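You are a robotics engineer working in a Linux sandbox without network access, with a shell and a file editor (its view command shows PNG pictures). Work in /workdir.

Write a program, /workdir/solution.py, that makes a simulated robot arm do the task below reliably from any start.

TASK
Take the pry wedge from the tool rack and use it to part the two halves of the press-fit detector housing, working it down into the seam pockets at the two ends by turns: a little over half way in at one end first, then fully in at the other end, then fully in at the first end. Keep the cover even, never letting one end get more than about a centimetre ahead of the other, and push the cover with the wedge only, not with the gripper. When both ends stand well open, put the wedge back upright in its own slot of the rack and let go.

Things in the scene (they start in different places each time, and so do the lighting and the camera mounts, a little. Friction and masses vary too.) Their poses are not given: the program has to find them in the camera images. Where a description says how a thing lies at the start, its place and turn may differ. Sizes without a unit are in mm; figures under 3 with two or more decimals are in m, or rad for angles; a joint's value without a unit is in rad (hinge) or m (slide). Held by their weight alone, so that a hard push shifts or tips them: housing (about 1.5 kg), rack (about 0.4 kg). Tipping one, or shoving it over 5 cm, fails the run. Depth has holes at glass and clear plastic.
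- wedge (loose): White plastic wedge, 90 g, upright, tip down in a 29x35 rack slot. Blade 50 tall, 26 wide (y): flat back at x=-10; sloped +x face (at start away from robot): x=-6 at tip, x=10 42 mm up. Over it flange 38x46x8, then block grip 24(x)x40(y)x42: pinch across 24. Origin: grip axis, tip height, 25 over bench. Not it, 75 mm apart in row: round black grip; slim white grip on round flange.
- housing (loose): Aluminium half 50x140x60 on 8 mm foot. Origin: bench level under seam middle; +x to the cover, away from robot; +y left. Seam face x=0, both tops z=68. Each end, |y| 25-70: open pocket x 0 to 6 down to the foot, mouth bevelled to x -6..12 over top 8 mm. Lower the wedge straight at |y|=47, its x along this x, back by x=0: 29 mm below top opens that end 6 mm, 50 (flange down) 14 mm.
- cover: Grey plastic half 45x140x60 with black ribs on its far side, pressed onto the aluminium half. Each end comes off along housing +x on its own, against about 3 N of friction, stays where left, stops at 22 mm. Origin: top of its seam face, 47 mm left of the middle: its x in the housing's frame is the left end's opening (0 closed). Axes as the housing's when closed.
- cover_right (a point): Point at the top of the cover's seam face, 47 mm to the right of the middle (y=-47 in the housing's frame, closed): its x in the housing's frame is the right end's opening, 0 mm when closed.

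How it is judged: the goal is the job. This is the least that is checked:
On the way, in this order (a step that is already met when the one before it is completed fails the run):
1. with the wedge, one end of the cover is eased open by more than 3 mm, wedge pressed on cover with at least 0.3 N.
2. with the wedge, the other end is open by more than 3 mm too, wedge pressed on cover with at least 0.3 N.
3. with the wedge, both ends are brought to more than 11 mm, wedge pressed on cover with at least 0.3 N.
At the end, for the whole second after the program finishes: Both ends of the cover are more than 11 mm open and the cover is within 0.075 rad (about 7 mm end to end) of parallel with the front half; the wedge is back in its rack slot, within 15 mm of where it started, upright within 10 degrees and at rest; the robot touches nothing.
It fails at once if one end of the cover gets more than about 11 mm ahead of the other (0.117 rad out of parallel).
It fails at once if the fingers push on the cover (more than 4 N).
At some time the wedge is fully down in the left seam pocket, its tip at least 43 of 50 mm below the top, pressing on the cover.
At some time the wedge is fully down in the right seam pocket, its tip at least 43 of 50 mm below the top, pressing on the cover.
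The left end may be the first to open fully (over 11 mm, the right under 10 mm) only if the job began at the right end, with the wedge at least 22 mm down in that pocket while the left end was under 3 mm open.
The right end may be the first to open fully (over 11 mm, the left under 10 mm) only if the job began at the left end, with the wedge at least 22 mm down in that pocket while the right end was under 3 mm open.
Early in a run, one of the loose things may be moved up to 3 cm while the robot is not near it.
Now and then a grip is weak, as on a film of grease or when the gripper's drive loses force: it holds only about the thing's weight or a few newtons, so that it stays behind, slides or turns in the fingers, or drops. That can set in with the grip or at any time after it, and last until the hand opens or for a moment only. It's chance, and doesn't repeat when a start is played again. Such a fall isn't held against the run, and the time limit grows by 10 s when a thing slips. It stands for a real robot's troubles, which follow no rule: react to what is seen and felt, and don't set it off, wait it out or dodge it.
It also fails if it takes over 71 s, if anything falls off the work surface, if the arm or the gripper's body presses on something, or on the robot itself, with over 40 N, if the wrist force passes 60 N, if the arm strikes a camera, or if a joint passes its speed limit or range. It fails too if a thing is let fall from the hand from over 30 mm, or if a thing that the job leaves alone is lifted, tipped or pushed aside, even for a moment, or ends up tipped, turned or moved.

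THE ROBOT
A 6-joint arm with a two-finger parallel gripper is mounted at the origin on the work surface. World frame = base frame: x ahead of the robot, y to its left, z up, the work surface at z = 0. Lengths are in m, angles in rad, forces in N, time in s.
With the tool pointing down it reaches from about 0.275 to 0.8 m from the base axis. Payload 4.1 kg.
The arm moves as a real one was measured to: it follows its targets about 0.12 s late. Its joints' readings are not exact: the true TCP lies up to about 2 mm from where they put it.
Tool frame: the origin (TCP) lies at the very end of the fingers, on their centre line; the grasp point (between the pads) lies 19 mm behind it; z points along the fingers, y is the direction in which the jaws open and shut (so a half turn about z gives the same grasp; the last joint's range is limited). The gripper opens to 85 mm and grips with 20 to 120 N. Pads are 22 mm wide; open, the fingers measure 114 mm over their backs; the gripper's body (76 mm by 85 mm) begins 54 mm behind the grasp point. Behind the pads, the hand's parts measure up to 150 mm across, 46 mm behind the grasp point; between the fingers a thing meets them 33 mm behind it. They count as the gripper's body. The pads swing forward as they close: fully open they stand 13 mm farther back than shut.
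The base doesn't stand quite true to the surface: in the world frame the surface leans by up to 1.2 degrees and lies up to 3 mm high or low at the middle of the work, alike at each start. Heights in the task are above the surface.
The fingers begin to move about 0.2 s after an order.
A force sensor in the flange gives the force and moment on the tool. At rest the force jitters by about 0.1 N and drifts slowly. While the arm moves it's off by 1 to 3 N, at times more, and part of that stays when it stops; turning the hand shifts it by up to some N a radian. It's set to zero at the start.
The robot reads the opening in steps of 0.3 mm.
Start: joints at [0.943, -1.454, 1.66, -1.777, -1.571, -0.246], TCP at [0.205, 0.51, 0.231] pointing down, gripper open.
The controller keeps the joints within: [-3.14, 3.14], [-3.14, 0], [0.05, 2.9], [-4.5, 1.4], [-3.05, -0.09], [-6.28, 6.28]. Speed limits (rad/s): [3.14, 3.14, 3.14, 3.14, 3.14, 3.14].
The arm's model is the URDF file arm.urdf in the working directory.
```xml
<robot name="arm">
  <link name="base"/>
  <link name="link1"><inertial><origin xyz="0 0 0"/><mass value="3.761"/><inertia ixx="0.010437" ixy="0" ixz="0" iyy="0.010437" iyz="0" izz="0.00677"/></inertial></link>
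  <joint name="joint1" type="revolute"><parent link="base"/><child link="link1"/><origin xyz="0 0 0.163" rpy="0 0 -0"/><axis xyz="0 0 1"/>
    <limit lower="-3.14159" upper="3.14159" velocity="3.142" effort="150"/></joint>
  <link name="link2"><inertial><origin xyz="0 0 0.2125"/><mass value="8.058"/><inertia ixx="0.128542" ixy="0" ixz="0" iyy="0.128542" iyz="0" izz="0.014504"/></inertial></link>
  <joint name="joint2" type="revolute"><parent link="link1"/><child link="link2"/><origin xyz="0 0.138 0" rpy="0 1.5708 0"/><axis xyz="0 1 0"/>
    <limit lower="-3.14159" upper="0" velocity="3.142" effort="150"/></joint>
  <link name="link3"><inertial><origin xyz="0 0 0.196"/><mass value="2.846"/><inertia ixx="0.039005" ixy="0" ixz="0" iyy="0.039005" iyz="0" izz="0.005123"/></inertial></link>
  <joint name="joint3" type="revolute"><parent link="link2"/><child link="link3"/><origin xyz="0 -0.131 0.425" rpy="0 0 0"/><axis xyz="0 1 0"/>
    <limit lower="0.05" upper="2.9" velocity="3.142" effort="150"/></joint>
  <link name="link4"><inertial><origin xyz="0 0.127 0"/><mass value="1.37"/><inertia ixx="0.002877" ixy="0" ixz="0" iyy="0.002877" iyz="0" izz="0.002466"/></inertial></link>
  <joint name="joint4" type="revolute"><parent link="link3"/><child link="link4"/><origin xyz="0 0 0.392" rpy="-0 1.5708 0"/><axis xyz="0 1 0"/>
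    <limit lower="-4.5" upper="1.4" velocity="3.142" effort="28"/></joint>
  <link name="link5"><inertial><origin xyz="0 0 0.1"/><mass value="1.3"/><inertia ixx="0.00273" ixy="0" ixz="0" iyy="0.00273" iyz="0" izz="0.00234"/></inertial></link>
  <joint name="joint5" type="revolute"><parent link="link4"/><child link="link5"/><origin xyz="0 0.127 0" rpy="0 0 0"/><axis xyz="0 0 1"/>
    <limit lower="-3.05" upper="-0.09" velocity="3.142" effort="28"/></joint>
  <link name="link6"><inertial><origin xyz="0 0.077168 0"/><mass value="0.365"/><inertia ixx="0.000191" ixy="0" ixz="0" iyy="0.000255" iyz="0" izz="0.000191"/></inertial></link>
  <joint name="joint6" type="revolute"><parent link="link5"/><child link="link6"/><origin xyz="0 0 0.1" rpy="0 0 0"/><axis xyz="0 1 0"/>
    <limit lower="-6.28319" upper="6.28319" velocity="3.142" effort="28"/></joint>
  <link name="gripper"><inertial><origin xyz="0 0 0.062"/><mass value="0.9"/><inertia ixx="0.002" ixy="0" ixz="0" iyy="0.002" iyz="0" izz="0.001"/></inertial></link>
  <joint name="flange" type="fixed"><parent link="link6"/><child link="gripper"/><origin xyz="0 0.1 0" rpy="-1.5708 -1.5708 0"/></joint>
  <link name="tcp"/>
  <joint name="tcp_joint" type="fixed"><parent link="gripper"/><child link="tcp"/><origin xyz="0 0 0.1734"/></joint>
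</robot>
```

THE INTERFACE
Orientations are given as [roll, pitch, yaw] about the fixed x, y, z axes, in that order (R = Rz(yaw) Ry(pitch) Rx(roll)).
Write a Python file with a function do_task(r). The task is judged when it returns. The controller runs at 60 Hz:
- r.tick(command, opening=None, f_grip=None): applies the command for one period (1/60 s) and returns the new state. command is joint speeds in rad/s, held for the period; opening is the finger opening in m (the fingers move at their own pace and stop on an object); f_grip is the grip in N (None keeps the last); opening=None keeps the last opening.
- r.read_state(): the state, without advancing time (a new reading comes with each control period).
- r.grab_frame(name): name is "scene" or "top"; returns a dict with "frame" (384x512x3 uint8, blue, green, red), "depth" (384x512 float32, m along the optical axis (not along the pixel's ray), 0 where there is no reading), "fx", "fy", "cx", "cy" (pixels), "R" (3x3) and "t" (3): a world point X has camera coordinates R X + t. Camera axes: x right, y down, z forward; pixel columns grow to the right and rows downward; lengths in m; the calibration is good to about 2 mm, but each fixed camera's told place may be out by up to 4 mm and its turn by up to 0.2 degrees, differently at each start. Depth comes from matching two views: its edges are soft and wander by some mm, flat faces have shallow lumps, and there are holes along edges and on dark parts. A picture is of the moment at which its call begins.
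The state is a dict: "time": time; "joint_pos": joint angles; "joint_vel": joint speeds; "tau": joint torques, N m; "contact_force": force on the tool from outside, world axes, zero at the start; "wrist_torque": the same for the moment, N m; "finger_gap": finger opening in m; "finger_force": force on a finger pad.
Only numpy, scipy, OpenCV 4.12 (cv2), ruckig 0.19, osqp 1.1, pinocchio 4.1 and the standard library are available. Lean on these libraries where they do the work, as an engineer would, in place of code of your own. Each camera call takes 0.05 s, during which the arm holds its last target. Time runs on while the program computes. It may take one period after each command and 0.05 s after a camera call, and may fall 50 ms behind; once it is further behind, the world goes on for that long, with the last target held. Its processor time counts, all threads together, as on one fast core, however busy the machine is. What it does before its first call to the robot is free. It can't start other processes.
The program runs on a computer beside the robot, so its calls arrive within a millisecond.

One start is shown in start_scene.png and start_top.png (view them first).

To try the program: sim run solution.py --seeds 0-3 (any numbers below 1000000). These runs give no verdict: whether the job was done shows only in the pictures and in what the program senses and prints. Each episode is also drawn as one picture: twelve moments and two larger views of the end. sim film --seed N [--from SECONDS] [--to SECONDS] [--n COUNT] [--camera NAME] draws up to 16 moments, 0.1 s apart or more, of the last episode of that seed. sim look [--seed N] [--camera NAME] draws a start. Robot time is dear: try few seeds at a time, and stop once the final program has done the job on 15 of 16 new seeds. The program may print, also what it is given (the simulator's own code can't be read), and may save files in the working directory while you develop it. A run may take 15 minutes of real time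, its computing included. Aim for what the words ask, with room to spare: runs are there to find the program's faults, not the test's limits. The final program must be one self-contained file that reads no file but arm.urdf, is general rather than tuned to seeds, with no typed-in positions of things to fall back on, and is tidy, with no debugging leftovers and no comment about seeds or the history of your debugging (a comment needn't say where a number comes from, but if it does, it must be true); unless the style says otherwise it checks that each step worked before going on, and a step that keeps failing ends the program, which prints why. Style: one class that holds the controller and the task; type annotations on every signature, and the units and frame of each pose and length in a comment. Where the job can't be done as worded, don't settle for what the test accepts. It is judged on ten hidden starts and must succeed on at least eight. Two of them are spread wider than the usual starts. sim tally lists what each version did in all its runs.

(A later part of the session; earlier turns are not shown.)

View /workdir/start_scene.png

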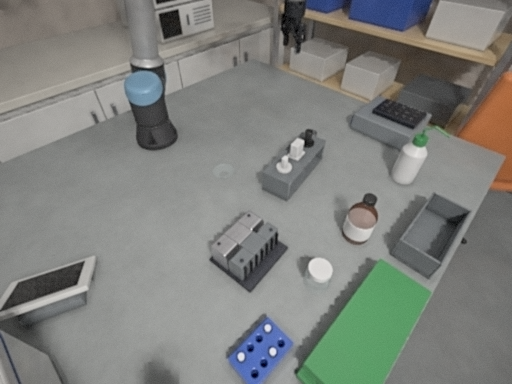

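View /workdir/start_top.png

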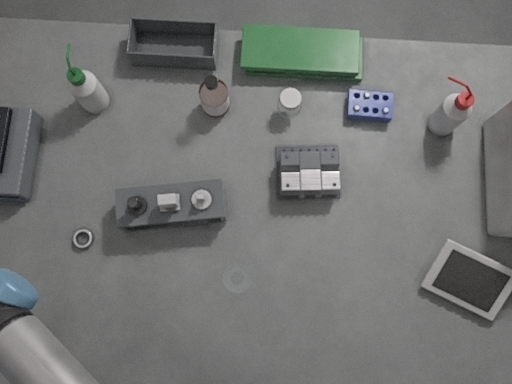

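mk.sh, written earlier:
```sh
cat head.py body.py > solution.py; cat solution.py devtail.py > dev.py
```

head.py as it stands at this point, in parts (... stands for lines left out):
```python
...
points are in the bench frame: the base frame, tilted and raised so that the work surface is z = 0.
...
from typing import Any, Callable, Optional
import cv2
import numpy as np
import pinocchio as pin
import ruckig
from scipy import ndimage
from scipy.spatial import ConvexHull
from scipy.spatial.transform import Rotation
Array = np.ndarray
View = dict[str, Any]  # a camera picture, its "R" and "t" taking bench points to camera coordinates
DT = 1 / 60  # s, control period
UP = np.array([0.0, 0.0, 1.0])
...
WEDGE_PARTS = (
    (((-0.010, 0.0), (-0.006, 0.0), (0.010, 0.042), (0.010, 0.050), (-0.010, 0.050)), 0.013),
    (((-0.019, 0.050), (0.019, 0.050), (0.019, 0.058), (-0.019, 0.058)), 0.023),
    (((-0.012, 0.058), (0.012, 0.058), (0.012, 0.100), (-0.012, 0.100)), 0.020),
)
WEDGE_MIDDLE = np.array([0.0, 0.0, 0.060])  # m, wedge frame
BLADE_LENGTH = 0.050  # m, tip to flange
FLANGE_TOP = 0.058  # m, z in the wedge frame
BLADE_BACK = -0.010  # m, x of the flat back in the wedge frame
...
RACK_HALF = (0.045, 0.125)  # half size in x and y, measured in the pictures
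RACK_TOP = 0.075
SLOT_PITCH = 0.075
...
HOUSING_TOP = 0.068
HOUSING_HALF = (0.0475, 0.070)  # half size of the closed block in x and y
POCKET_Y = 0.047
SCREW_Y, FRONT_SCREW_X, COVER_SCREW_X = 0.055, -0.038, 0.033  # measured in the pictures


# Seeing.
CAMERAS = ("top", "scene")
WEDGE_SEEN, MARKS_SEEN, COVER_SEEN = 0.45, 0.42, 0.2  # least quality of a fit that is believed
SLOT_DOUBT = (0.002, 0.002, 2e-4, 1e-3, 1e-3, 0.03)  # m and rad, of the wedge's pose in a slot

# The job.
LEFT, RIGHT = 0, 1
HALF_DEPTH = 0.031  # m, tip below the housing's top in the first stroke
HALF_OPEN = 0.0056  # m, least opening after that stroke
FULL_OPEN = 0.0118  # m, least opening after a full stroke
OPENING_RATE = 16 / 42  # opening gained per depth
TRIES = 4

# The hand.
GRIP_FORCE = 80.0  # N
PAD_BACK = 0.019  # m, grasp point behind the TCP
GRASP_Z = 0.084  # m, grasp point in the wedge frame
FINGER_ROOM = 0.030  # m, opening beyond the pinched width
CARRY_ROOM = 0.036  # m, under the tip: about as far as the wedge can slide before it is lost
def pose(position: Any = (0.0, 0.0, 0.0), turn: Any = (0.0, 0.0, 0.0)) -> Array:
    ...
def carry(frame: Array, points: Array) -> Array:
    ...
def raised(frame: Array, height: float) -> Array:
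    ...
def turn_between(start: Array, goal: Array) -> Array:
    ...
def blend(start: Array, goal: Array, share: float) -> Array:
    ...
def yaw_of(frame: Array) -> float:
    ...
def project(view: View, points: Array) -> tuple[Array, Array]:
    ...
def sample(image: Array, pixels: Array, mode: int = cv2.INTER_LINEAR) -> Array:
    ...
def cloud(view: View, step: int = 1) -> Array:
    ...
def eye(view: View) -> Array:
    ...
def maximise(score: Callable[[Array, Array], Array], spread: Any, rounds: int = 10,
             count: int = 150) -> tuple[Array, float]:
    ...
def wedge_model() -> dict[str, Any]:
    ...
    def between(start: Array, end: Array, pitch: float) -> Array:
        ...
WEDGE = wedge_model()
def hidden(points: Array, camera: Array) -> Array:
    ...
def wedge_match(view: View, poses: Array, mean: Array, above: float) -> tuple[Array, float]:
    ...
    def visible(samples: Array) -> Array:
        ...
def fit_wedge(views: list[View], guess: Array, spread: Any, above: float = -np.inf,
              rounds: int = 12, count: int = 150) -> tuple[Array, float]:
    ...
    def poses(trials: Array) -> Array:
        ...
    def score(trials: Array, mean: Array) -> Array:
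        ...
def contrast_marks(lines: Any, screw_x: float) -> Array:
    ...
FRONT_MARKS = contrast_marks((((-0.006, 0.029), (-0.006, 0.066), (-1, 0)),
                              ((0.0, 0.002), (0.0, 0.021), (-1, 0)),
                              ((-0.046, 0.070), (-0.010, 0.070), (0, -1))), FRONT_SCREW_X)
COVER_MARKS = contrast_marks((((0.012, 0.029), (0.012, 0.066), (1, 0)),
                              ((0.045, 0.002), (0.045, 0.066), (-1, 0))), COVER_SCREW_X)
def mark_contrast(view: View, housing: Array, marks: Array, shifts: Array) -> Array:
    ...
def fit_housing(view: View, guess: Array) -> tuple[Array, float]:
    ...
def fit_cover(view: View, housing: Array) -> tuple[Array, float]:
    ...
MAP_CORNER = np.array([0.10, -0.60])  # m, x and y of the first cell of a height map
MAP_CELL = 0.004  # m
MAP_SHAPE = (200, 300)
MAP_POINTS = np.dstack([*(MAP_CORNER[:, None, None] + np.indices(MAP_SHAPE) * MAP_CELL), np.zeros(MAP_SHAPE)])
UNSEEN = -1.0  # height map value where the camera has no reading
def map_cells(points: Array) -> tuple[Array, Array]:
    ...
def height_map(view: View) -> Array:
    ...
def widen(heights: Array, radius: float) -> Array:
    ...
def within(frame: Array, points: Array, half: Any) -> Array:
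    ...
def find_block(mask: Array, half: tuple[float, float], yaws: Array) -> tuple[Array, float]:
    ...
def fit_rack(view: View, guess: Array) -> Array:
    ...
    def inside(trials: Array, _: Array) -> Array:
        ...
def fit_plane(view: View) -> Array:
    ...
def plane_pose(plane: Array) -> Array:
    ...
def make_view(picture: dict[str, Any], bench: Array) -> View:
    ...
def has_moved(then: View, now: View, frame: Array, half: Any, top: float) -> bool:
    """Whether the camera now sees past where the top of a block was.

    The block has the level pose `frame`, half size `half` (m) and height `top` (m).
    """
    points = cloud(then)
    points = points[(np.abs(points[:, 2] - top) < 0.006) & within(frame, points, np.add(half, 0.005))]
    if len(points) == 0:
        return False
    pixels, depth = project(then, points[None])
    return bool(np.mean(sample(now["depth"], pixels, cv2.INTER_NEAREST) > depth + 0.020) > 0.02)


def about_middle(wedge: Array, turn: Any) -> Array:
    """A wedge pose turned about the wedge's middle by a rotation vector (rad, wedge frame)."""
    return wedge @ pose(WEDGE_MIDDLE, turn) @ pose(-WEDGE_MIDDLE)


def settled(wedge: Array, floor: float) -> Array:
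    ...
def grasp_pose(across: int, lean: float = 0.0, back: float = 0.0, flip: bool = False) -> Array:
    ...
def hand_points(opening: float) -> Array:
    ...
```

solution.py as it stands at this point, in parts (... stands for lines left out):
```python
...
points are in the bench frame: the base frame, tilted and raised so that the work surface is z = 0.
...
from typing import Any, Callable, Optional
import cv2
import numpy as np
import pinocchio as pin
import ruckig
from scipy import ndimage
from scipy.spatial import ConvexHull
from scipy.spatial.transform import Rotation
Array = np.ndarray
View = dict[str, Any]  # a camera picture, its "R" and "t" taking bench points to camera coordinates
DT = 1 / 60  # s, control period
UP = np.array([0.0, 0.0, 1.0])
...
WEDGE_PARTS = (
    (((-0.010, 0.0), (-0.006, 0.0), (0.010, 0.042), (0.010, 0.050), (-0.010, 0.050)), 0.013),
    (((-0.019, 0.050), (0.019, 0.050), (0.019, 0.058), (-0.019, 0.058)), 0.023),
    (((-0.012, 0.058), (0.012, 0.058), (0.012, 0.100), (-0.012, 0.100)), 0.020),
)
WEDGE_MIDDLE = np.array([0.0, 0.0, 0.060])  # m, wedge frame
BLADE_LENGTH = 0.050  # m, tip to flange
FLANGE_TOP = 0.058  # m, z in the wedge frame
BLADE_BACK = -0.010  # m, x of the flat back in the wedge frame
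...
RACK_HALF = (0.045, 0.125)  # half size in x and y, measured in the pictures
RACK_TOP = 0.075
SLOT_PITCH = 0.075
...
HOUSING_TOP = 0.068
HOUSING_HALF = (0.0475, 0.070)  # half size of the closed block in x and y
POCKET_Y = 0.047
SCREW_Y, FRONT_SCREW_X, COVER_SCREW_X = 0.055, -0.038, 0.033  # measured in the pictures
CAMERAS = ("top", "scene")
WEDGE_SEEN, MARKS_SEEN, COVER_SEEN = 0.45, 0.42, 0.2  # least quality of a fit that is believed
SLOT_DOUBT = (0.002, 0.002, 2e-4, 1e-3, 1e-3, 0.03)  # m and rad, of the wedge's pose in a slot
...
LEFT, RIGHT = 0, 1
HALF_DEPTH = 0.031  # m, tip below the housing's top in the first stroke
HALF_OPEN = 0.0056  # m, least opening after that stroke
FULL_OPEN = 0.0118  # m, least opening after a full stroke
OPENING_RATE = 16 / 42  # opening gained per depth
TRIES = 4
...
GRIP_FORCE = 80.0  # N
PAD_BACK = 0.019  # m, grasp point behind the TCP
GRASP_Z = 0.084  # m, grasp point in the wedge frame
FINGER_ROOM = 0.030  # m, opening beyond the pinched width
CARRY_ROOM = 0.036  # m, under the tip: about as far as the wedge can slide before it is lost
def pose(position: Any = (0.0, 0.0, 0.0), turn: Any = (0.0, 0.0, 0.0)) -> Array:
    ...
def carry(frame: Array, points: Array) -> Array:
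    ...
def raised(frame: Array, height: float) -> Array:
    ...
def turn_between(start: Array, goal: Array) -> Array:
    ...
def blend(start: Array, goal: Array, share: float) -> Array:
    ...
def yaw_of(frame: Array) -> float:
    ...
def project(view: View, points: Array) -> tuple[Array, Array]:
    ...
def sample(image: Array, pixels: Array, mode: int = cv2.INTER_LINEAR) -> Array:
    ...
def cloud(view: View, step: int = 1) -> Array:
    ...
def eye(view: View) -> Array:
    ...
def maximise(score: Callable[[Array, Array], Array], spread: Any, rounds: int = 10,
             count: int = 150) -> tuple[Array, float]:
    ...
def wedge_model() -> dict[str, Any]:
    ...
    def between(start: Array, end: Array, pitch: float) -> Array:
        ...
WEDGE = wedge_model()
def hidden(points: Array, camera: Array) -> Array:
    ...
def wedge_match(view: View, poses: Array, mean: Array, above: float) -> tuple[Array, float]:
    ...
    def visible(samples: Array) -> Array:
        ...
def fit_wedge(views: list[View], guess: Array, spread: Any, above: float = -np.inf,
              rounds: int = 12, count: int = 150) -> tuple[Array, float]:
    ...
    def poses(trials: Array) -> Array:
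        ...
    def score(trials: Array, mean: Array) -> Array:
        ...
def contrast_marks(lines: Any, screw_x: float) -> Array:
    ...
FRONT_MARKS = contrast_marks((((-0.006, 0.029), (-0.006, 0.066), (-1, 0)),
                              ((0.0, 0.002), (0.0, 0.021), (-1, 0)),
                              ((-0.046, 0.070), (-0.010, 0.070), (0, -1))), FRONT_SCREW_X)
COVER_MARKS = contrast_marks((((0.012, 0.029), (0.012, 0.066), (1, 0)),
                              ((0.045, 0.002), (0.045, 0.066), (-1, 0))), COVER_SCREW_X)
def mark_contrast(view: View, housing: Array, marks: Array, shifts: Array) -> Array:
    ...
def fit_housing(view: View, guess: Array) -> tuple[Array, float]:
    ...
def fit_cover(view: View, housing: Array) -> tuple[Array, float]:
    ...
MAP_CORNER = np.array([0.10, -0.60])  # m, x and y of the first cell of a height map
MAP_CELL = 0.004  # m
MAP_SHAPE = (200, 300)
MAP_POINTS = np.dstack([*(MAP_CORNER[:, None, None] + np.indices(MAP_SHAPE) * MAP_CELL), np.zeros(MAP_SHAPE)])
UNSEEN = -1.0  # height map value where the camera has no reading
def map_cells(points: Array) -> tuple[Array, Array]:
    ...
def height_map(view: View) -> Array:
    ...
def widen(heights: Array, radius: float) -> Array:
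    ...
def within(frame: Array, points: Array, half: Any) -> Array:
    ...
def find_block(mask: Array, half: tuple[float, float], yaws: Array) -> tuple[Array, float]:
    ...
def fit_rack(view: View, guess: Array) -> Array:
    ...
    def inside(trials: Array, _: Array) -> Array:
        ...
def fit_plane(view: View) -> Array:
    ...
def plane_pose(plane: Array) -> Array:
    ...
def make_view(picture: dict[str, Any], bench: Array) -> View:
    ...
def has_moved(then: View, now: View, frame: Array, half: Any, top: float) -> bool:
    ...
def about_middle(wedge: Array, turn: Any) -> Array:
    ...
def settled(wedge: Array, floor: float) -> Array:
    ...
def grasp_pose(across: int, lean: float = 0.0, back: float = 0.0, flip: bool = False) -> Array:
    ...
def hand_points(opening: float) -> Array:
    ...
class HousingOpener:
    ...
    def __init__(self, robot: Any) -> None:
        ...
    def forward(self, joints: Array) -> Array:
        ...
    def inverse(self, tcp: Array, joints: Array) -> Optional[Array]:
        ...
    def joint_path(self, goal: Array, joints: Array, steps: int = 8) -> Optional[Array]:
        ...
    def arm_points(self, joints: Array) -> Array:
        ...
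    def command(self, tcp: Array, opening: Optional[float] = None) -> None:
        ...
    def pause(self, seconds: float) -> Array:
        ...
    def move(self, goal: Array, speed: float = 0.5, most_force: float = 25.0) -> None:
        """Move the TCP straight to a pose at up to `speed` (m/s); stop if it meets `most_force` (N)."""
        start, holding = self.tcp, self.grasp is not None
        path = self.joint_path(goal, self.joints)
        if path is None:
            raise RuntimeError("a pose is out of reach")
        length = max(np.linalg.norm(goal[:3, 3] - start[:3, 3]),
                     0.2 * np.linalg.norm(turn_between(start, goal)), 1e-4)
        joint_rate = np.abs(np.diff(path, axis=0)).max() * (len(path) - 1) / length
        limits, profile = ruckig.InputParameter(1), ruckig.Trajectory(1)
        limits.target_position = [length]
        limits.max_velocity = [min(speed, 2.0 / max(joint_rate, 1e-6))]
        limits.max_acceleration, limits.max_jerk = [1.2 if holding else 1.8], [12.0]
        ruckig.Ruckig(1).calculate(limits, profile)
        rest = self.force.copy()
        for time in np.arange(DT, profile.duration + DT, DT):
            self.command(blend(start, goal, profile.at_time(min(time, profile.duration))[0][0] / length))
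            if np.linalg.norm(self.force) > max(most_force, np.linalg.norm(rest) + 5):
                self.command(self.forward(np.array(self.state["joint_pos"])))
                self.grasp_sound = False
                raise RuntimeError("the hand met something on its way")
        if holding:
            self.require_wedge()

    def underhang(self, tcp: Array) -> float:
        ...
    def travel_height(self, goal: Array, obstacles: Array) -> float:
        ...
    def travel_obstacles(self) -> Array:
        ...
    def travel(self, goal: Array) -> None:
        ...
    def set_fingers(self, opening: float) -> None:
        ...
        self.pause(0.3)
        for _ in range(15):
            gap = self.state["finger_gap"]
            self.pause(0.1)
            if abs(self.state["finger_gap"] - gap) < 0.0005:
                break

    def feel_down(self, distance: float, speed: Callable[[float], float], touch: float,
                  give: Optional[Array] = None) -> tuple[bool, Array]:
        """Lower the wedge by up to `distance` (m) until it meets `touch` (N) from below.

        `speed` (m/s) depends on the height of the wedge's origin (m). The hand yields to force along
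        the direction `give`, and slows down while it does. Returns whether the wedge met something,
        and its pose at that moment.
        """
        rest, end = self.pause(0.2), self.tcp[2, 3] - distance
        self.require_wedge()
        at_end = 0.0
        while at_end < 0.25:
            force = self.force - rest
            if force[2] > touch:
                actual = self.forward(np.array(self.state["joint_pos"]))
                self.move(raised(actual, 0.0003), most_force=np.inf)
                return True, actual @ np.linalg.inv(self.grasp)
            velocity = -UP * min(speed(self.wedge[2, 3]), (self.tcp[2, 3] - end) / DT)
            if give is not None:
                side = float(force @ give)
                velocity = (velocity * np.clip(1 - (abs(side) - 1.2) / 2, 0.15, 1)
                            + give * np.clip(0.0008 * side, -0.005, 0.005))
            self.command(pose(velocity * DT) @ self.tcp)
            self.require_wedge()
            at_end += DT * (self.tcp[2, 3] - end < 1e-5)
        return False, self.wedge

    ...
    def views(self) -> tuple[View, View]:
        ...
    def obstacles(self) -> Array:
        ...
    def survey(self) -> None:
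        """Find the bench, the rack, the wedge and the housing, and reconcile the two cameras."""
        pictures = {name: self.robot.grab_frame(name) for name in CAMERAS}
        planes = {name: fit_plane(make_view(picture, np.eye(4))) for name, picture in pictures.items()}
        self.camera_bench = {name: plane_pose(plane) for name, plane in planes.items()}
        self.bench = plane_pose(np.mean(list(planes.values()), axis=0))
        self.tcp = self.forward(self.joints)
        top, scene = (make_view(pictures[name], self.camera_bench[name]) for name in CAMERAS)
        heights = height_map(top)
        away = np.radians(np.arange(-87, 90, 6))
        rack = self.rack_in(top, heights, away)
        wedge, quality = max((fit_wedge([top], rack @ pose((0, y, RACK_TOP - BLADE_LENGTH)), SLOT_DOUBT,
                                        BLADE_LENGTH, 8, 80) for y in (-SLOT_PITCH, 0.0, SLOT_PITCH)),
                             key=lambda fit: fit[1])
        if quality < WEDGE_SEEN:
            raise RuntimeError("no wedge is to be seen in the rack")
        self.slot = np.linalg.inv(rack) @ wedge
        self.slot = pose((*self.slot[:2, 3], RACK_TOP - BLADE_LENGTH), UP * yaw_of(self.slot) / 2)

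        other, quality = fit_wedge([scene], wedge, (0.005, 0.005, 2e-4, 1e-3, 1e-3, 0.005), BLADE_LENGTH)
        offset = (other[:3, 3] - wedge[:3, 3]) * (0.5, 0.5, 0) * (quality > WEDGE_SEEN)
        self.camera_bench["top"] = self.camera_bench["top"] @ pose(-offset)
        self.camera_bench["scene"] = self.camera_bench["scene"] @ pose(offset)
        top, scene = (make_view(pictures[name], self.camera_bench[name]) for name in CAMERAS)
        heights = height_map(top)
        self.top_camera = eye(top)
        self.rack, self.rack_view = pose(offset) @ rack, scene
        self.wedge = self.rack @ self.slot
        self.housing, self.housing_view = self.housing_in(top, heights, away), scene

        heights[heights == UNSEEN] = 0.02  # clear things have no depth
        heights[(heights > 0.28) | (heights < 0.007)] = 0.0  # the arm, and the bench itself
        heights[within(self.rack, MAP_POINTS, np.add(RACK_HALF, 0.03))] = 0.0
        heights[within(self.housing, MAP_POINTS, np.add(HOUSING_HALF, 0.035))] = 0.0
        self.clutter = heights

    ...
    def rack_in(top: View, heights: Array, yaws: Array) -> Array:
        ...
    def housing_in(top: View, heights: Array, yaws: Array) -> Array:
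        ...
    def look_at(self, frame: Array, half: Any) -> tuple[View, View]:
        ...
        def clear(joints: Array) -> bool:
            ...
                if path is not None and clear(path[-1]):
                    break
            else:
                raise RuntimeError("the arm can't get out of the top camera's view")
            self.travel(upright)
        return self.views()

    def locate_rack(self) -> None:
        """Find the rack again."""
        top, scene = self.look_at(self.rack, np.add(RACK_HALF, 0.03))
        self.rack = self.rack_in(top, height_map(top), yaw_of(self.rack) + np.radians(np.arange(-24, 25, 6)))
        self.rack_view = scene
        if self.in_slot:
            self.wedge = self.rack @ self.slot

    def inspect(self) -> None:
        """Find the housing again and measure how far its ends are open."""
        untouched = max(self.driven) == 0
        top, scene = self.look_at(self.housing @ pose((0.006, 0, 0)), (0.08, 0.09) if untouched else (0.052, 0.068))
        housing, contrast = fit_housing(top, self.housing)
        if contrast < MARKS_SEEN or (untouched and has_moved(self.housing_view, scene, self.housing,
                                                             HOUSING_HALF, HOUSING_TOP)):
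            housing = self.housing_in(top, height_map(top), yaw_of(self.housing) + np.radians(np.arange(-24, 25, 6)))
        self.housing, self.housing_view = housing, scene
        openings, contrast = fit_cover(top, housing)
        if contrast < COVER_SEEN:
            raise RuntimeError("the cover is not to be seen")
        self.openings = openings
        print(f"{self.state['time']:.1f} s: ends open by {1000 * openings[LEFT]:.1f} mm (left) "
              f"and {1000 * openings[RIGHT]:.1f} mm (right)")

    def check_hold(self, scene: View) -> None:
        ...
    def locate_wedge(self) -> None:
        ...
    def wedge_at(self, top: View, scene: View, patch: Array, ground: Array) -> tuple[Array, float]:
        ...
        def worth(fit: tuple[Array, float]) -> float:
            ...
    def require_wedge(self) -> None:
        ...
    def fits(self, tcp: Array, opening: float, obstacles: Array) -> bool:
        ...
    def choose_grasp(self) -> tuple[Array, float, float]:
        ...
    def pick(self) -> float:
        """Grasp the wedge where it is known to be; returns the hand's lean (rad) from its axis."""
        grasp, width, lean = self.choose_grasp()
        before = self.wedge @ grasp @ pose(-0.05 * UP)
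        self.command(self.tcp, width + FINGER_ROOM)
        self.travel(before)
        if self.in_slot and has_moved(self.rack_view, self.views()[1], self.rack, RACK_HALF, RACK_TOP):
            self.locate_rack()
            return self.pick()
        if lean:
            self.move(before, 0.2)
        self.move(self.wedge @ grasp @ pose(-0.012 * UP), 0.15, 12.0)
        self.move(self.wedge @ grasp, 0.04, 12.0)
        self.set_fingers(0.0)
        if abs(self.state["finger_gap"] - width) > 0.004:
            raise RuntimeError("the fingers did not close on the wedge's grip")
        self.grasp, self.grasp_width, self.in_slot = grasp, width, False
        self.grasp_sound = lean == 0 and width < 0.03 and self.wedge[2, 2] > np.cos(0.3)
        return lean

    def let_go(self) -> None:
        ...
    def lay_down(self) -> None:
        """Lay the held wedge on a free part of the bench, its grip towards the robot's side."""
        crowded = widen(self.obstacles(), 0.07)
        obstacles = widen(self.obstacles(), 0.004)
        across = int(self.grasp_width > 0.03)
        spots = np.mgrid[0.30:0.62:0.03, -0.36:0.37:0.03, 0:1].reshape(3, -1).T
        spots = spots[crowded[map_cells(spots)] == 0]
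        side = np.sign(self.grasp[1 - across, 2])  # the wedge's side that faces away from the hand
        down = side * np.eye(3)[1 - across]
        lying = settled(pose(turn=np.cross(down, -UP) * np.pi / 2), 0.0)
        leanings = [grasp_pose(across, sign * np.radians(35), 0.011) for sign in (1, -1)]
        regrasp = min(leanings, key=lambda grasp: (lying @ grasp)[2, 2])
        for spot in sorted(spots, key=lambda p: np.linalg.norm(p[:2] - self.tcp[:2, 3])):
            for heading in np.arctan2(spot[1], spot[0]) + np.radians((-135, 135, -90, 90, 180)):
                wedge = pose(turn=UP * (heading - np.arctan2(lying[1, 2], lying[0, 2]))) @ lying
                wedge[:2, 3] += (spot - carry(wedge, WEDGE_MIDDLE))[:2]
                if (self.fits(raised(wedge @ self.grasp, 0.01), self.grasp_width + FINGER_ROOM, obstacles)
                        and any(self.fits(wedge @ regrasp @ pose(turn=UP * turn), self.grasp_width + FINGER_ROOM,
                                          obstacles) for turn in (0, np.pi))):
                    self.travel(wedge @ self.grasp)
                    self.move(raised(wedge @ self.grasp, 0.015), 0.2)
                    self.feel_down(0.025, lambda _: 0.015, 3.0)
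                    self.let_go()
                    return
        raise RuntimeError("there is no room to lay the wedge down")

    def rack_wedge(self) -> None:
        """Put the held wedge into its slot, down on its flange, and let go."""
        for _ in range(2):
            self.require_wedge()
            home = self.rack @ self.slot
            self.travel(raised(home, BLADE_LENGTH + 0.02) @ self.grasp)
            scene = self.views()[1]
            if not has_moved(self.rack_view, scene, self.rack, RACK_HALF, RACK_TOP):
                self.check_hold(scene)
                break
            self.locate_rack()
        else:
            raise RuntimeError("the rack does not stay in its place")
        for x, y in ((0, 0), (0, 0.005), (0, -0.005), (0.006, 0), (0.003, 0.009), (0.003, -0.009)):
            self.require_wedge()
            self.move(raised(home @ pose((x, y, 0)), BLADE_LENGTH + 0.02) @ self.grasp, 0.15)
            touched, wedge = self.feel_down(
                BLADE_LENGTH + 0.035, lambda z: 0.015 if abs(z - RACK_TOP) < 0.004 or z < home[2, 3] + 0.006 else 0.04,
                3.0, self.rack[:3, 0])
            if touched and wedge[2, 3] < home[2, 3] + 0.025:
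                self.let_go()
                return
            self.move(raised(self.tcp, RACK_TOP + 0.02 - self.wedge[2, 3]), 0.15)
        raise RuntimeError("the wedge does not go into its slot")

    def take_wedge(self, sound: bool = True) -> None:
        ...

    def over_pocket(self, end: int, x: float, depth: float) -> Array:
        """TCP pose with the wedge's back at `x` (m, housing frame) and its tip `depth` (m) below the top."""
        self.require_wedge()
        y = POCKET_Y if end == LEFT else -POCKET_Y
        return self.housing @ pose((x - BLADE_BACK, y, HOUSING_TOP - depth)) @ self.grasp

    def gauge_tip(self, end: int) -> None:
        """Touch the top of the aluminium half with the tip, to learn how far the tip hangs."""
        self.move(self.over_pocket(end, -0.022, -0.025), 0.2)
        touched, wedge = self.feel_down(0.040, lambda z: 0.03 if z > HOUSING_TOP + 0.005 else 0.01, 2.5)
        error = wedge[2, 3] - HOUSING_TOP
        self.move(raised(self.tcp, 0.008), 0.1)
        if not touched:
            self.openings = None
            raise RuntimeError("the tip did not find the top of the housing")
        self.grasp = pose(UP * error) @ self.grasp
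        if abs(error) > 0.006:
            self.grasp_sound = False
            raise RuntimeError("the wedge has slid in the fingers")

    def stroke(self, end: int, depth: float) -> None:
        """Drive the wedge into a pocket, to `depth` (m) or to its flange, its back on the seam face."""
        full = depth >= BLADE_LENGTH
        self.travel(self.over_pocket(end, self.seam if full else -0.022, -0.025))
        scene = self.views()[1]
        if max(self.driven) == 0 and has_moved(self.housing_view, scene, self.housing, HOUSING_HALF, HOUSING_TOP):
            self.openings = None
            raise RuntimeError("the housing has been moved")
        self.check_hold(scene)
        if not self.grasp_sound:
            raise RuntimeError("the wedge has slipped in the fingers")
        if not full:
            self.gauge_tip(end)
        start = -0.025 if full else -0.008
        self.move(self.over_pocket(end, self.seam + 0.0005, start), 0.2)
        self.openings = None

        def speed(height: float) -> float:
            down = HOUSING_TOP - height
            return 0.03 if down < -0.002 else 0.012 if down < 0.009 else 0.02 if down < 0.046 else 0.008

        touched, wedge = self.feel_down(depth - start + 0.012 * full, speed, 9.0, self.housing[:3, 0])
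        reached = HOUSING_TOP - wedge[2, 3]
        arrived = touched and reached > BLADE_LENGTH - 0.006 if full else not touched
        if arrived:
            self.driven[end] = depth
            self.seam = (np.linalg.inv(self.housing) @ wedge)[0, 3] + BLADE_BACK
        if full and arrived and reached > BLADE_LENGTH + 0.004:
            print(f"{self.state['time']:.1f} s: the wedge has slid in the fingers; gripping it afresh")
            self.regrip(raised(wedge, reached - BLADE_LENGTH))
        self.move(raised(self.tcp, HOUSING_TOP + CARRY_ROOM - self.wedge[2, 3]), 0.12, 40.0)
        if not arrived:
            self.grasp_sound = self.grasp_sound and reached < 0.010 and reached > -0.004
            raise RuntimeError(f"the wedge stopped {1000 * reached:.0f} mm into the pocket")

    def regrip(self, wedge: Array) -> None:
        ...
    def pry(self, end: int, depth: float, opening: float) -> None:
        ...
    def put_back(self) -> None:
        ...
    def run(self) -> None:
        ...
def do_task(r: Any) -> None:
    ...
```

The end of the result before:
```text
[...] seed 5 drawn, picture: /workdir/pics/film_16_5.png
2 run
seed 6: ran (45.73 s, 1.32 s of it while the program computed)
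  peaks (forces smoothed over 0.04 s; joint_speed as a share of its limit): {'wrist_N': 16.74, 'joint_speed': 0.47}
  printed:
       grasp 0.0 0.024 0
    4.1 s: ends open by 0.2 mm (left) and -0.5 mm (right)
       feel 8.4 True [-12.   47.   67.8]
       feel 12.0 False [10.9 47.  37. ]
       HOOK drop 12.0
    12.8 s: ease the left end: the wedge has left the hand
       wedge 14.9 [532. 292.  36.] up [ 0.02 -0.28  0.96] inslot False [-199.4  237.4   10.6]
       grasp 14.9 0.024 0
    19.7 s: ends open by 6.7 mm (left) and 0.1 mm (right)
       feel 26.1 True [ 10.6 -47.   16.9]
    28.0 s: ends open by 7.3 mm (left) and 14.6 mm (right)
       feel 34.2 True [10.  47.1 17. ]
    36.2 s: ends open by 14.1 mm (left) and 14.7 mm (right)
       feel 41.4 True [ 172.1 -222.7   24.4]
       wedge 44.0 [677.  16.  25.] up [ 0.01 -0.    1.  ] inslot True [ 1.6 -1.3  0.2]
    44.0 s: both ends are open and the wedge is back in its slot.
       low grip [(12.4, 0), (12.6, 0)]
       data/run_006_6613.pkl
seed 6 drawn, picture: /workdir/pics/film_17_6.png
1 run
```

```bash
cd /workdir; sim film --seed 4 --from 15 --to 43 --n 16; cat > t6.py <<'E'
import sys,pickle,glob,numpy as np,cv2
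import solution as S
d=pickle.load(open(glob.glob(f'data/run_{sys.argv[1]}*')[0],'rb'));P=d['pics']
def frac(then,now,frame,half,top):
    points = S.cloud(then)
    points = points[(np.abs(points[:, 2] - top) < 0.006) & S.within(frame, points, np.add(half, 0.005))]
    pixels, depth = S.project(then, points[None]);dd=S.sample(now["depth"], pixels, cv2.INTER_NEAREST)-depth
    return len(points),[round(np.mean(dd>k),3) for k in(.012,.02,.03)]
for p in P:print(round(p[0],1),frac(P[0][1][1],p[1][1],p[6],S.RACK_HALF,.075),frac(P[1][1][1],p[1][1],P[1][5],S.HOUSING_HALF,.068),p[5][:2,3])
E
python3 t6.py 004;python3 t6.py 005; python3 t6.py 002
```

```text
picture: /workdir/pics/part_0_4.png
1.8 (825, [np.float64(0.0), np.float64(0.0), np.float64(0.0)]) (2108, [np.float64(0.0), np.float64(0.0), np.float64(0.0)]) [ 0.61837057 -0.17578954]
3.7 (825, [np.float64(0.0), np.float64(0.0), np.float64(0.0)]) (2108, [np.float64(0.0), np.float64(0.0), np.float64(0.0)]) [ 0.61837057 -0.17578954]
5.9 (825, [np.float64(0.035), np.float64(0.027), np.float64(0.017)]) (2108, [np.float64(0.34), np.float64(0.268), np.float64(0.212)]) [ 0.6183993  -0.17581247]
7.1 (825, [np.float64(0.025), np.float64(0.016), np.float64(0.013)]) (2108, [np.float64(0.333), np.float64(0.258), np.float64(0.199)]) [ 0.6183993  -0.17581247]
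8.3 (825, [np.float64(0.028), np.float64(0.018), np.float64(0.015)]) (2108, [np.float64(0.322), np.float64(0.247), np.float64(0.192)]) [ 0.59253623 -0.16411024]
15.9 (825, [np.float64(0.024), np.float64(0.01), np.float64(0.006)]) (2108, [np.float64(0.255), np.float64(0.199), np.float64(0.143)]) [ 0.59253623 -0.16411024]
16.8 (825, [np.float64(0.023), np.float64(0.015), np.float64(0.006)]) (2108, [np.float64(0.316), np.float64(0.243), np.float64(0.169)]) [ 0.59318659 -0.16431872]
23.6 (825, [np.float64(0.018), np.float64(0.007), np.float64(0.005)]) (2108, [np.float64(0.228), np.float64(0.15), np.float64(0.074)]) [ 0.59318659 -0.16431872]
24.7 (825, [np.float64(0.023), np.float64(0.007), np.float64(0.005)]) (2108, [np.float64(0.328), np.float64(0.222), np.float64(0.13)]) [ 0.59394833 -0.16435306]
31.8 (825, [np.float64(0.023), np.float64(0.016), np.float64(0.01)]) (2108, [np.float64(0.237), np.float64(0.14), np.float64(0.05)]) [ 0.59394833 -0.16435306]
33.9 (825, [np.float64(0.041), np.float64(0.029), np.float64(0.021)]) (2108, [np.float64(0.311), np.float64(0.202), np.float64(0.095)]) [ 0.59439713 -0.16423942]
35.1 (825, [np.float64(0.036), np.float64(0.027), np.float64(0.016)]) (2108, [np.float64(0.314), np.float64(0.207), np.float64(0.093)]) [ 0.59439713 -0.16423942]
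36.3 (826, [np.float64(0.036), np.float64(0.024), np.float64(0.018)]) (2108, [np.float64(0.32), np.float64(0.217), np.float64(0.099)]) [ 0.59439713 -0.16423942]
42.1 (826, [np.float64(0.001), np.float64(0.001), np.float64(0.0)]) (2108, [np.float64(0.306), np.float64(0.201), np.float64(0.088)]) [ 0.59439713 -0.16423942]
2.3 (2647, [np.float64(0.0), np.float64(0.0), np.float64(0.0)]) (779, [np.float64(0.065), np.float64(0.008), np.float64(0.005)]) [0.59356604 0.25812538]
4.2 (2647, [np.float64(0.001), np.float64(0.0), np.float64(0.0)]) (779, [np.float64(0.0), np.float64(0.0), np.float64(0.0)]) [0.59356604 0.25812538]
6.7 (2647, [np.float64(0.006), np.float64(0.002), np.float64(0.0)]) (779, [np.float64(0.009), np.float64(0.003), np.float64(0.0)]) [0.61150133 0.24906886]
14.3 (2647, [np.float64(0.008), np.float64(0.005), np.float64(0.002)]) (779, [np.float64(0.045), np.float64(0.023), np.float64(0.01)]) [0.61150133 0.24906886]
16.1 (2647, [np.float64(0.009), np.float64(0.006), np.float64(0.003)]) (779, [np.float64(0.001), np.float64(0.0), np.float64(0.0)]) [0.61161167 0.2491957 ]
27.5 (2647, [np.float64(0.008), np.float64(0.005), np.float64(0.003)]) (779, [np.float64(0.049), np.float64(0.032), np.float64(0.017)]) [0.61161167 0.2491957 ]
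35.0 (2647, [np.float64(0.009), np.float64(0.005), np.float64(0.003)]) (779, [np.float64(0.041), np.float64(0.027), np.float64(0.014)]) [0.61161167 0.2491957 ]
40.9 (2647, [np.float64(0.001), np.float64(0.0), np.float64(0.0)]) (779, [np.float64(0.037), np.float64(0.018), np.float64(0.006)]) [0.61161167 0.2491957 ]
42.7 (2647, [np.float64(0.0), np.float64(0.0), np.float64(0.0)]) (779, [np.float64(0.035), np.float64(0.018), np.float64(0.01)]) [0.61161167 0.2491957 ]
44.6 (2647, [np.float64(0.0), np.float64(0.0), np.float64(0.0)]) (779, [np.float64(0.037), np.float64(0.024), np.float64(0.015)]) [0.61161167 0.2491957 ]
46.8 (2647, [np.float64(0.008), np.float64(0.005), np.float64(0.003)]) (779, [np.float64(0.026), np.float64(0.018), np.float64(0.004)]) [0.61170537 0.24884818]
54.5 (2647, [np.float64(0.008), np.float64(0.005), np.float64(0.003)]) (779, [np.float64(0.132), np.float64(0.091), np.float64(0.055)]) [0.61170537 0.24884818]
55.6 (2647, [np.float64(0.013), np.float64(0.006), np.float64(0.005)]) (779, [np.float64(0.142), np.float64(0.092), np.float64(0.047)]) [0.61176367 0.24894936]
62.5 (2647, [np.float64(0.011), np.float64(0.008), np.float64(0.006)]) (779, [np.float64(0.195), np.float64(0.128), np.float64(0.081)]) [0.61176367 0.24894936]
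64.5 (2647, [np.float64(0.005), np.float64(0.002), np.float64(0.002)]) (779, [np.float64(0.18), np.float64(0.113), np.float64(0.073)]) [0.61183904 0.24889158]
70.2 (2647, [np.float64(0.001), np.float64(0.0), np.float64(0.0)]) (779, [np.float64(0.187), np.float64(0.125), np.float64(0.068)]) [0.61183904 0.24889158]
2.5 (3278, [np.float64(0.0), np.float64(0.0), np.float64(0.0)]) (158, [np.float64(0.032), np.float64(0.0), np.float64(0.0)]) [0.52361183 0.08040495]
4.4 (3278, [np.float64(0.0), np.float64(0.0), np.float64(0.0)]) (158, [np.float64(0.0), np.float64(0.0), np.float64(0.0)]) [0.52361183 0.08040495]
6.6 (3278, [np.float64(0.011), np.float64(0.005), np.float64(0.003)]) (158, [np.float64(0.006), np.float64(0.0), np.float64(0.0)]) [0.52630864 0.06298634]
15.1 (3278, [np.float64(0.006), np.float64(0.002), np.float64(0.001)]) (158, [np.float64(0.114), np.float64(0.101), np.float64(0.044)]) [0.52630864 0.06298634]
16.1 (3278, [np.float64(0.005), np.float64(0.002), np.float64(0.001)]) (158, [np.float64(0.12), np.float64(0.089), np.float64(0.038)]) [0.52697522 0.06291716]
23.6 (3278, [np.float64(0.007), np.float64(0.003), np.float64(0.001)]) (158, [np.float64(0.19), np.float64(0.139), np.float64(0.076)]) [0.52697522 0.06291716]
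24.8 (3278, [np.float64(0.008), np.float64(0.005), np.float64(0.004)]) (158, [np.float64(0.209), np.float64(0.165), np.float64(0.082)]) [0.52689805 0.06293291]
31.6 (3278, [np.float64(0.006), np.float64(0.002), np.float64(0.002)]) (158, [np.float64(0.0), np.float64(0.0), np.float64(0.0)]) [0.52689805 0.06293291]
32.7 (3278, [np.float64(0.009), np.float64(0.004), np.float64(0.001)]) (158, [np.float64(0.133), np.float64(0.095), np.float64(0.038)]) [0.52773515 0.06283247]
39.7 (3278, [np.float64(0.007), np.float64(0.002), np.float64(0.002)]) (158, [np.float64(0.247), np.float64(0.228), np.float64(0.184)]) [0.52773515 0.06283247]
41.6 (3278, [np.float64(0.004), np.float64(0.001), np.float64(0.001)]) (158, [np.float64(0.297), np.float64(0.247), np.float64(0.196)]) [0.52776194 0.06277614]
47.4 (3278, [np.float64(0.001), np.float64(0.0), np.float64(0.0)]) (158, [np.float64(0.304), np.float64(0.247), np.float64(0.19)]) [0.52776194 0.06277614]
```

View /workdir/pics/part_0_4.png

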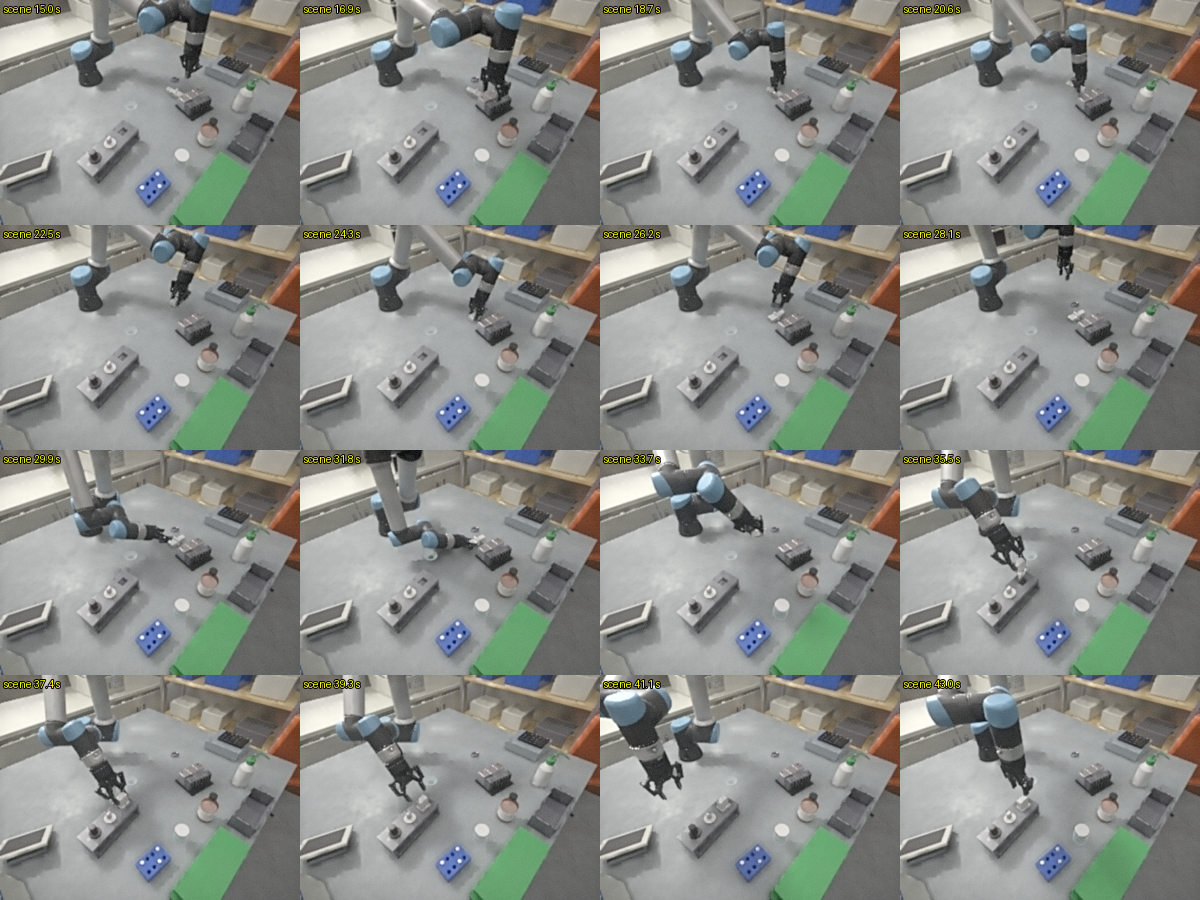

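```bash
cd /workdir; python3 - <<'E'
s=open('head.py').read()
s=s.replace("depth + 0.020) > 0.02)","depth + 0.020) > 0.03)")
s=s.replace('''def about_middle''','''def without_wedge(view: View, wedge: Array) -> View:
    """The view with no depth in and around the outline of a wedge at the given pose."""
    outline = cv2.convexHull(project(view, carry(wedge, WEDGE["corners"]))[0].astype(np.int32))
    depth = view["depth"].copy()
    cv2.fillConvexPoly(depth, outline, 0.0)
    cv2.polylines(depth, [outline], True, 0.0, 7)
    return {**view, "depth": depth}


def about_middle''')
open('head.py','w').write(s)
s=open('body.py').read()
s=s.replace('''        self.rack, self.rack_view = pose(offset) @ rack, scene
        self.wedge = self.rack @ self.slot
''','''        self.rack = pose(offset) @ rack
        self.wedge = self.rack @ self.slot
        self.rack_view = without_wedge(scene, self.wedge)
''')
s=s.replace("        self.rack_view = scene\n","        self.rack_view = without_wedge(scene, self.rack @ self.slot)\n")
s=s.replace('''        if contrast < MARKS_SEEN or (untouched and has_moved(self.housing_view, scene, self.housing,
                                                             HOUSING_HALF, HOUSING_TOP)):
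            housing = self.housing_in(top, height_map(top), yaw_of(self.housing) + np.radians(np.arange(-24, 25, 6)))
        self.housing, self.housing_view = housing, scene
''','''        if contrast < MARKS_SEEN:
            housing = self.housing_in(top, height_map(top), yaw_of(self.housing) + NEARBY_YAWS)
        if np.linalg.norm((housing - self.housing)[:3, 3]) > 0.002 or self.housing_moved(scene):
            self.housing_view = scene
        self.housing = housing
''')
s=s.replace("yaw_of(self.rack) + np.radians(np.arange(-24, 25, 6))","yaw_of(self.rack) + NEARBY_YAWS")
s=s.replace('''    def locate_rack(self)''','''    def rack_moved(self, scene: View) -> bool:
        """Whether a scene picture shows the rack away from where it was located."""
        return has_moved(self.rack_view, scene, self.rack, RACK_HALF, RACK_TOP)

    def housing_moved(self, scene: View) -> bool:
        """Whether a scene picture shows the closed housing away from where it was located."""
        return has_moved(self.housing_view, scene, self.housing, HOUSING_HALF, HOUSING_TOP)

    def locate_rack(self)''')
s=s.replace("self.in_slot and has_moved(self.rack_view, self.views()[1], self.rack, RACK_HALF, RACK_TOP)","self.in_slot and self.rack_moved(self.views()[1])")
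s=s.replace("if not has_moved(self.rack_view, scene, self.rack, RACK_HALF, RACK_TOP):","if not self.rack_moved(scene):")
s=s.replace("max(self.driven) == 0 and has_moved(self.housing_view, scene, self.housing, HOUSING_HALF, HOUSING_TOP)","max(self.driven) == 0 and self.housing_moved(scene)")
# faster descents
s=s.replace('''        self.move(self.over_pocket(end, -0.022, -0.025), 0.2)
        touched, wedge = self.feel_down(0.040, lambda z: 0.03 if z > HOUSING_TOP + 0.005 else 0.01, 2.5)
''','''        touched, wedge = self.feel_down(HOUSING_TOP - 0.012, lambda z: 0.035 if z > HOUSING_TOP + 0.005 else 0.01, 2.5)
''').replace("def gauge_tip(self, end: int)","def gauge_tip(self)").replace('"""Touch the top of the aluminium half with the tip, to learn how far the tip hangs."""','"""Lower the tip onto the top of the aluminium half, to learn how far it hangs."""')
s=s.replace("        self.move(raised(self.tcp, 0.008), 0.1)\n","        self.move(raised(self.tcp, 0.006 if touched else 0.040), 0.1)\n")
s=s.replace('''    def feel_down(self, distance: float,''','''    def feel_down(self, lowest: float,''').replace("Lower the wedge by up to `distance` (m) until it meets `touch` (N) from below.","Lower the wedge until it meets `touch` (N) from below or its origin is at height `lowest` (m).")
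s=s.replace('''        rest, end = self.pause(0.2), self.tcp[2, 3] - distance
        self.require_wedge()
''','''        rest = self.pause(0.15)
        self.require_wedge()
''').replace("(self.tcp[2, 3] - end) / DT","(self.wedge[2, 3] - lowest) / DT").replace("(self.tcp[2, 3] - end < 1e-5)","(self.wedge[2, 3] - lowest < 1e-5)")
s=s.replace("self.feel_down(0.025, lambda _: 0.015, 3.0)","self.feel_down(wedge[2, 3] - 0.010, lambda _: 0.015, 3.0)")
s=s.replace("BLADE_LENGTH + 0.035, lambda z:","home[2, 3] - 0.015, lambda z:")
old=s[s.index("        self.travel(self.over_pocket(end, self.seam if"):s.index("        scene = self.views()[1]\n        if max(self.driven)")]
s=s.replace(old,'''        self.travel(self.over_pocket(end, self.seam + 0.0005 if full else -0.022, -CARRY_ROOM))
        self.move(self.over_pocket(end, self.seam + 0.0005 if full else -0.022, -CARRY_ROOM), 0.2)
''')
s=s.replace('''            self.gauge_tip(end)
        start = -0.025 if full else -0.008
        self.move(self.over_pocket(end, self.seam + 0.0005, start), 0.2)
''','''            self.gauge_tip()
            self.move(self.over_pocket(end, self.seam + 0.0005, -0.006), 0.2)
''')
s=s.replace("return 0.03 if down < -0.002 else","return 0.035 if down < -0.003 else")
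s=s.replace("self.feel_down(depth - start + 0.012 * full, speed","self.feel_down(HOUSING_TOP - depth - 0.012 * full, speed")
s=s.replace('''        if full and arrived and reached >''','''        if full and arrived:
            self.move(pose(self.housing[:3, 0] * LEAN_ON) @ self.tcp, 0.005)
            self.pause(0.25)
        if full and arrived and reached >''')
s=s.replace("- self.wedge[2, 3]), 0.12, 40.0)","- self.wedge[2, 3]), 0.18, 40.0)")
s=s.replace('''        start, holding = self.tcp, self.grasp is not None
''','''        start, holding = self.tcp, self.grasp is not None
        if np.allclose(start, goal, atol=1e-5):
            return
''').replace('''                     0.2 * np.linalg.norm(turn_between(start, goal)), 1e-4)''','''                     0.2 * np.linalg.norm(turn_between(start, goal)))''').replace('''        length = max(np.linalg.norm(goal[:3, 3] - start[:3, 3]),
                     0.2''','''        length = max(np.linalg.norm(goal[:3, 3] - start[:3, 3]), 0.2''')
open('body.py','w').write(s)
s=open('head.py').read()
s=s.replace("OPENING_RATE =","LEAN_ON = 0.0008  # m, towards the cover at the end of a full stroke, to take up the give of the parts\nOPENING_RATE =")
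s=s.replace("\n\n# The job.","\nNEARBY_YAWS = np.radians(np.arange(-24, 25, 6))  # rad, tried about the last known heading\n\n# The job.")
open('head.py','w').write(s)
E
sh mk.sh; sim run dev.py --seeds 0; sim run dev.py --seeds 7-12
```

```text
seed 0: ran (41.34 s, 0.72 s of it while the program computed)
  peaks (forces smoothed over 0.04 s; joint_speed as a share of its limit): {'wrist_N': 17.72, 'joint_speed': 0.44}
  printed:
       grasp 0.0 0.024 0
    4.4 s: ends open by -0.7 mm (left) and -0.5 mm (right)
       feel 8.8 True [-12.   47.   67.2]
       feel 13.5 False [ 6.4 47.  37. ]
    15.1 s: ends open by 6.1 mm (left) and -0.3 mm (right)
       feel 21.2 True [  7.4 -47.   18. ]
    23.3 s: ends open by 5.9 mm (left) and 13.4 mm (right)
       feel 29.8 True [ 6.6 47.1 17.9]
    31.9 s: ends open by 12.5 mm (left) and 13.5 mm (right)
       feel 37.1 True [ 184.9 -170.5   26. ]
       wedge 39.6 [ 671. -148.   23.] up [0.03 0.   1.  ] inslot True [ 2.2  0.5 -1.5]
    39.6 s: both ends are open and the wedge is back in its slot.
       data/run_007_6471.pkl
seed 0 drawn, picture: /workdir/pics/film_18_0.png
1 run
seed 7: ran (40.84 s, 0.88 s of it while the program computed)
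  peaks (forces smoothed over 0.04 s; joint_speed as a share of its limit): {'wrist_N': 17.49, 'joint_speed': 0.45}
  printed:
       grasp 0.0 0.024 0
    3.8 s: ends open by -0.5 mm (left) and -0.1 mm (right)
       feel 8.6 True [-11.9  47.   68.1]
       feel 12.2 False [10.1 47.  37. ]
    13.8 s: ends open by 5.8 mm (left) and -0.2 mm (right)
       feel 19.9 True [  9.3 -47.2  18.1]
    21.9 s: ends open by 5.3 mm (left) and 13.5 mm (right)
       feel 28.2 True [ 8.9 46.9 18. ]
    30.4 s: ends open by 12.9 mm (left) and 12.9 mm (right)
       feel 36.4 True [-120.5  341.    25.1]
       wedge 38.9 [535. 161.  24.] up [ 0. -0.  1.] inslot True [ 2.   0.5 -0.8]
    38.9 s: both ends are open and the wedge is back in its slot.
       data/run_008_5338.pkl
seed 8: ran (39.93 s, 0.93 s of it while the program computed)
  peaks (forces smoothed over 0.04 s; joint_speed as a share of its limit): {'wrist_N': 16.3, 'joint_speed': 0.46}
  printed:
       grasp 0.0 0.024 0
    5.7 s: ends open by 0.4 mm (left) and 0.5 mm (right)
       feel 8.8 True [-12.1  47.   68.5]
       feel 12.3 False [10.1 47.  37. ]
    13.9 s: ends open by 6.5 mm (left) and 0.5 mm (right)
       feel 20.0 True [ 10.9 -47.1  17.8]
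    22.3 s: ends open by 6.5 mm (left) and 14.0 mm (right)
       feel 28.3 True [12.4 46.9 18. ]
    30.5 s: ends open by 12.9 mm (left) and 14.0 mm (right)
       feel 35.4 True [ 1.000e-01 -1.795e+02  2.460e+01]
       wedge 38.0 [610. -68.  24.] up [-0.    0.01  1.  ] inslot True [ 2.3 -0.6 -1.2]
    38.0 s: both ends are open and the wedge is back in its slot.
       data/run_011_5972.pkl
seed 9: ran (39.36 s, 0.99 s of it while the program computed)
  peaks (forces smoothed over 0.04 s; joint_speed as a share of its limit): {'wrist_N': 17.56, 'joint_speed': 0.6}
  printed:
       grasp 0.0 0.024 0
    3.8 s: ends open by -0.4 mm (left) and -0.0 mm (right)
       feel 8.3 True [-12.   47.   68.3]
       feel 11.7 False [10.7 47.  37. ]
    13.2 s: ends open by 6.8 mm (left) and -0.6 mm (right)
       feel 19.7 True [  9.9 -47.3  18.2]
    21.8 s: ends open by 6.4 mm (left) and 13.5 mm (right)
       feel 27.9 True [10.9 46.9 18. ]
    30.0 s: ends open by 12.5 mm (left) and 13.6 mm (right)
       feel 34.8 True [122.  356.6  24.8]
       wedge 37.4 [615. 278.  24.] up [ 0.01 -0.05  1.  ] inslot True [ 3.8 -2.9 -1.1]
    37.4 s: both ends are open and the wedge is back in its slot.
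       data/run_010_6445.pkl
seed 10: ran (40.69 s, 0.81 s of it while the program computed)
  peaks (forces smoothed over 0.04 s; joint_speed as a share of its limit): {'wrist_N': 15.6, 'joint_speed': 0.54}
  printed:
       grasp 0.0 0.024 0
    4.2 s: ends open by -0.4 mm (left) and -0.2 mm (right)
       feel 8.6 True [-12.   47.   67.6]
       feel 12.6 False [ 8.6 47.  37. ]
    14.3 s: ends open by 6.2 mm (left) and 0.1 mm (right)
       feel 20.4 True [  9.1 -47.   18.2]
    22.6 s: ends open by 5.5 mm (left) and 14.0 mm (right)
       feel 29.2 True [ 9.  47.1 18. ]
    31.5 s: ends open by 12.4 mm (left) and 14.3 mm (right)
       feel 36.4 True [ -43.1 -280.9   25.5]
       wedge 38.9 [ 577. -137.   24.] up [ 0.02 -0.04  1.  ] inslot True [ 3.7 -2.6 -0.6]
    38.9 s: both ends are open and the wedge is back in its slot.
       data/run_009_5724.pkl
seed 11: ran (42.88 s, 0.92 s of it while the program computed)
  peaks (forces smoothed over 0.04 s; joint_speed as a share of its limit): {'wrist_N': 20.54, 'joint_speed': 0.58}
  printed:
       grasp 0.0 0.024 0
    4.6 s: ends open by -0.7 mm (left) and -0.1 mm (right)
       feel 10.0 True [-12.   47.   68.2]
       feel 13.3 False [11.8 47.  37. ]
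    15.0 s: ends open by 6.8 mm (left) and 0.0 mm (right)
       feel 21.0 True [ 12.2 -46.9  17.8]
    23.2 s: ends open by 6.1 mm (left) and 13.8 mm (right)
       feel 29.3 True [14.4 47.2 18. ]
    31.5 s: ends open by 13.7 mm (left) and 14.0 mm (right)
       feel 38.5 True [ 166.7 -520.8   24.9]
       wedge 40.9 [ 429. -262.   23.] up [ 0.02 -0.01  1.  ] inslot True [ 0.5 -1.4 -2. ]
    40.9 s: both ends are open and the wedge is back in its slot.
       data/run_013_4736.pkl
seed 12: ran (40.22 s, 0.65 s of it while the program computed)
  peaks (forces smoothed over 0.04 s; joint_speed as a share of its limit): {'wrist_N': 17.76, 'joint_speed': 0.43}
  printed:
       grasp 0.0 0.024 0
    5.3 s: ends open by 0.0 mm (left) and 0.0 mm (right)
       feel 8.5 True [-12.1  47.   67.9]
       feel 11.9 False [10.5 47.  37. ]
    13.6 s: ends open by 6.8 mm (left) and -0.5 mm (right)
       feel 19.5 True [ 10.4 -47.2  18.1]
    21.6 s: ends open by 6.6 mm (left) and 13.7 mm (right)
       feel 28.0 True [10.6 46.9 18. ]
    30.2 s: ends open by 12.7 mm (left) and 12.9 mm (right)
       feel 35.9 True [ 74.8 313.1  25.2]
       wedge 38.5 [644. 183.  25.] up [-0.01 -0.01  1.  ] inslot True [ 0.6 -0.5  0.2]
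    38.5 s: both ends are open and the wedge is back in its slot.
       data/run_012_6374.pkl
seed 7 drawn, picture: /workdir/pics/film_24_7.png
seed 8 drawn, picture: /workdir/pics/film_24_8.png
seed 9 drawn, picture: /workdir/pics/film_24_9.png
seed 10 drawn, picture: /workdir/pics/film_24_10.png
seed 11 drawn, picture: /workdir/pics/film_24_11.png
seed 12 drawn, picture: /workdir/pics/film_24_12.png
6 run
```

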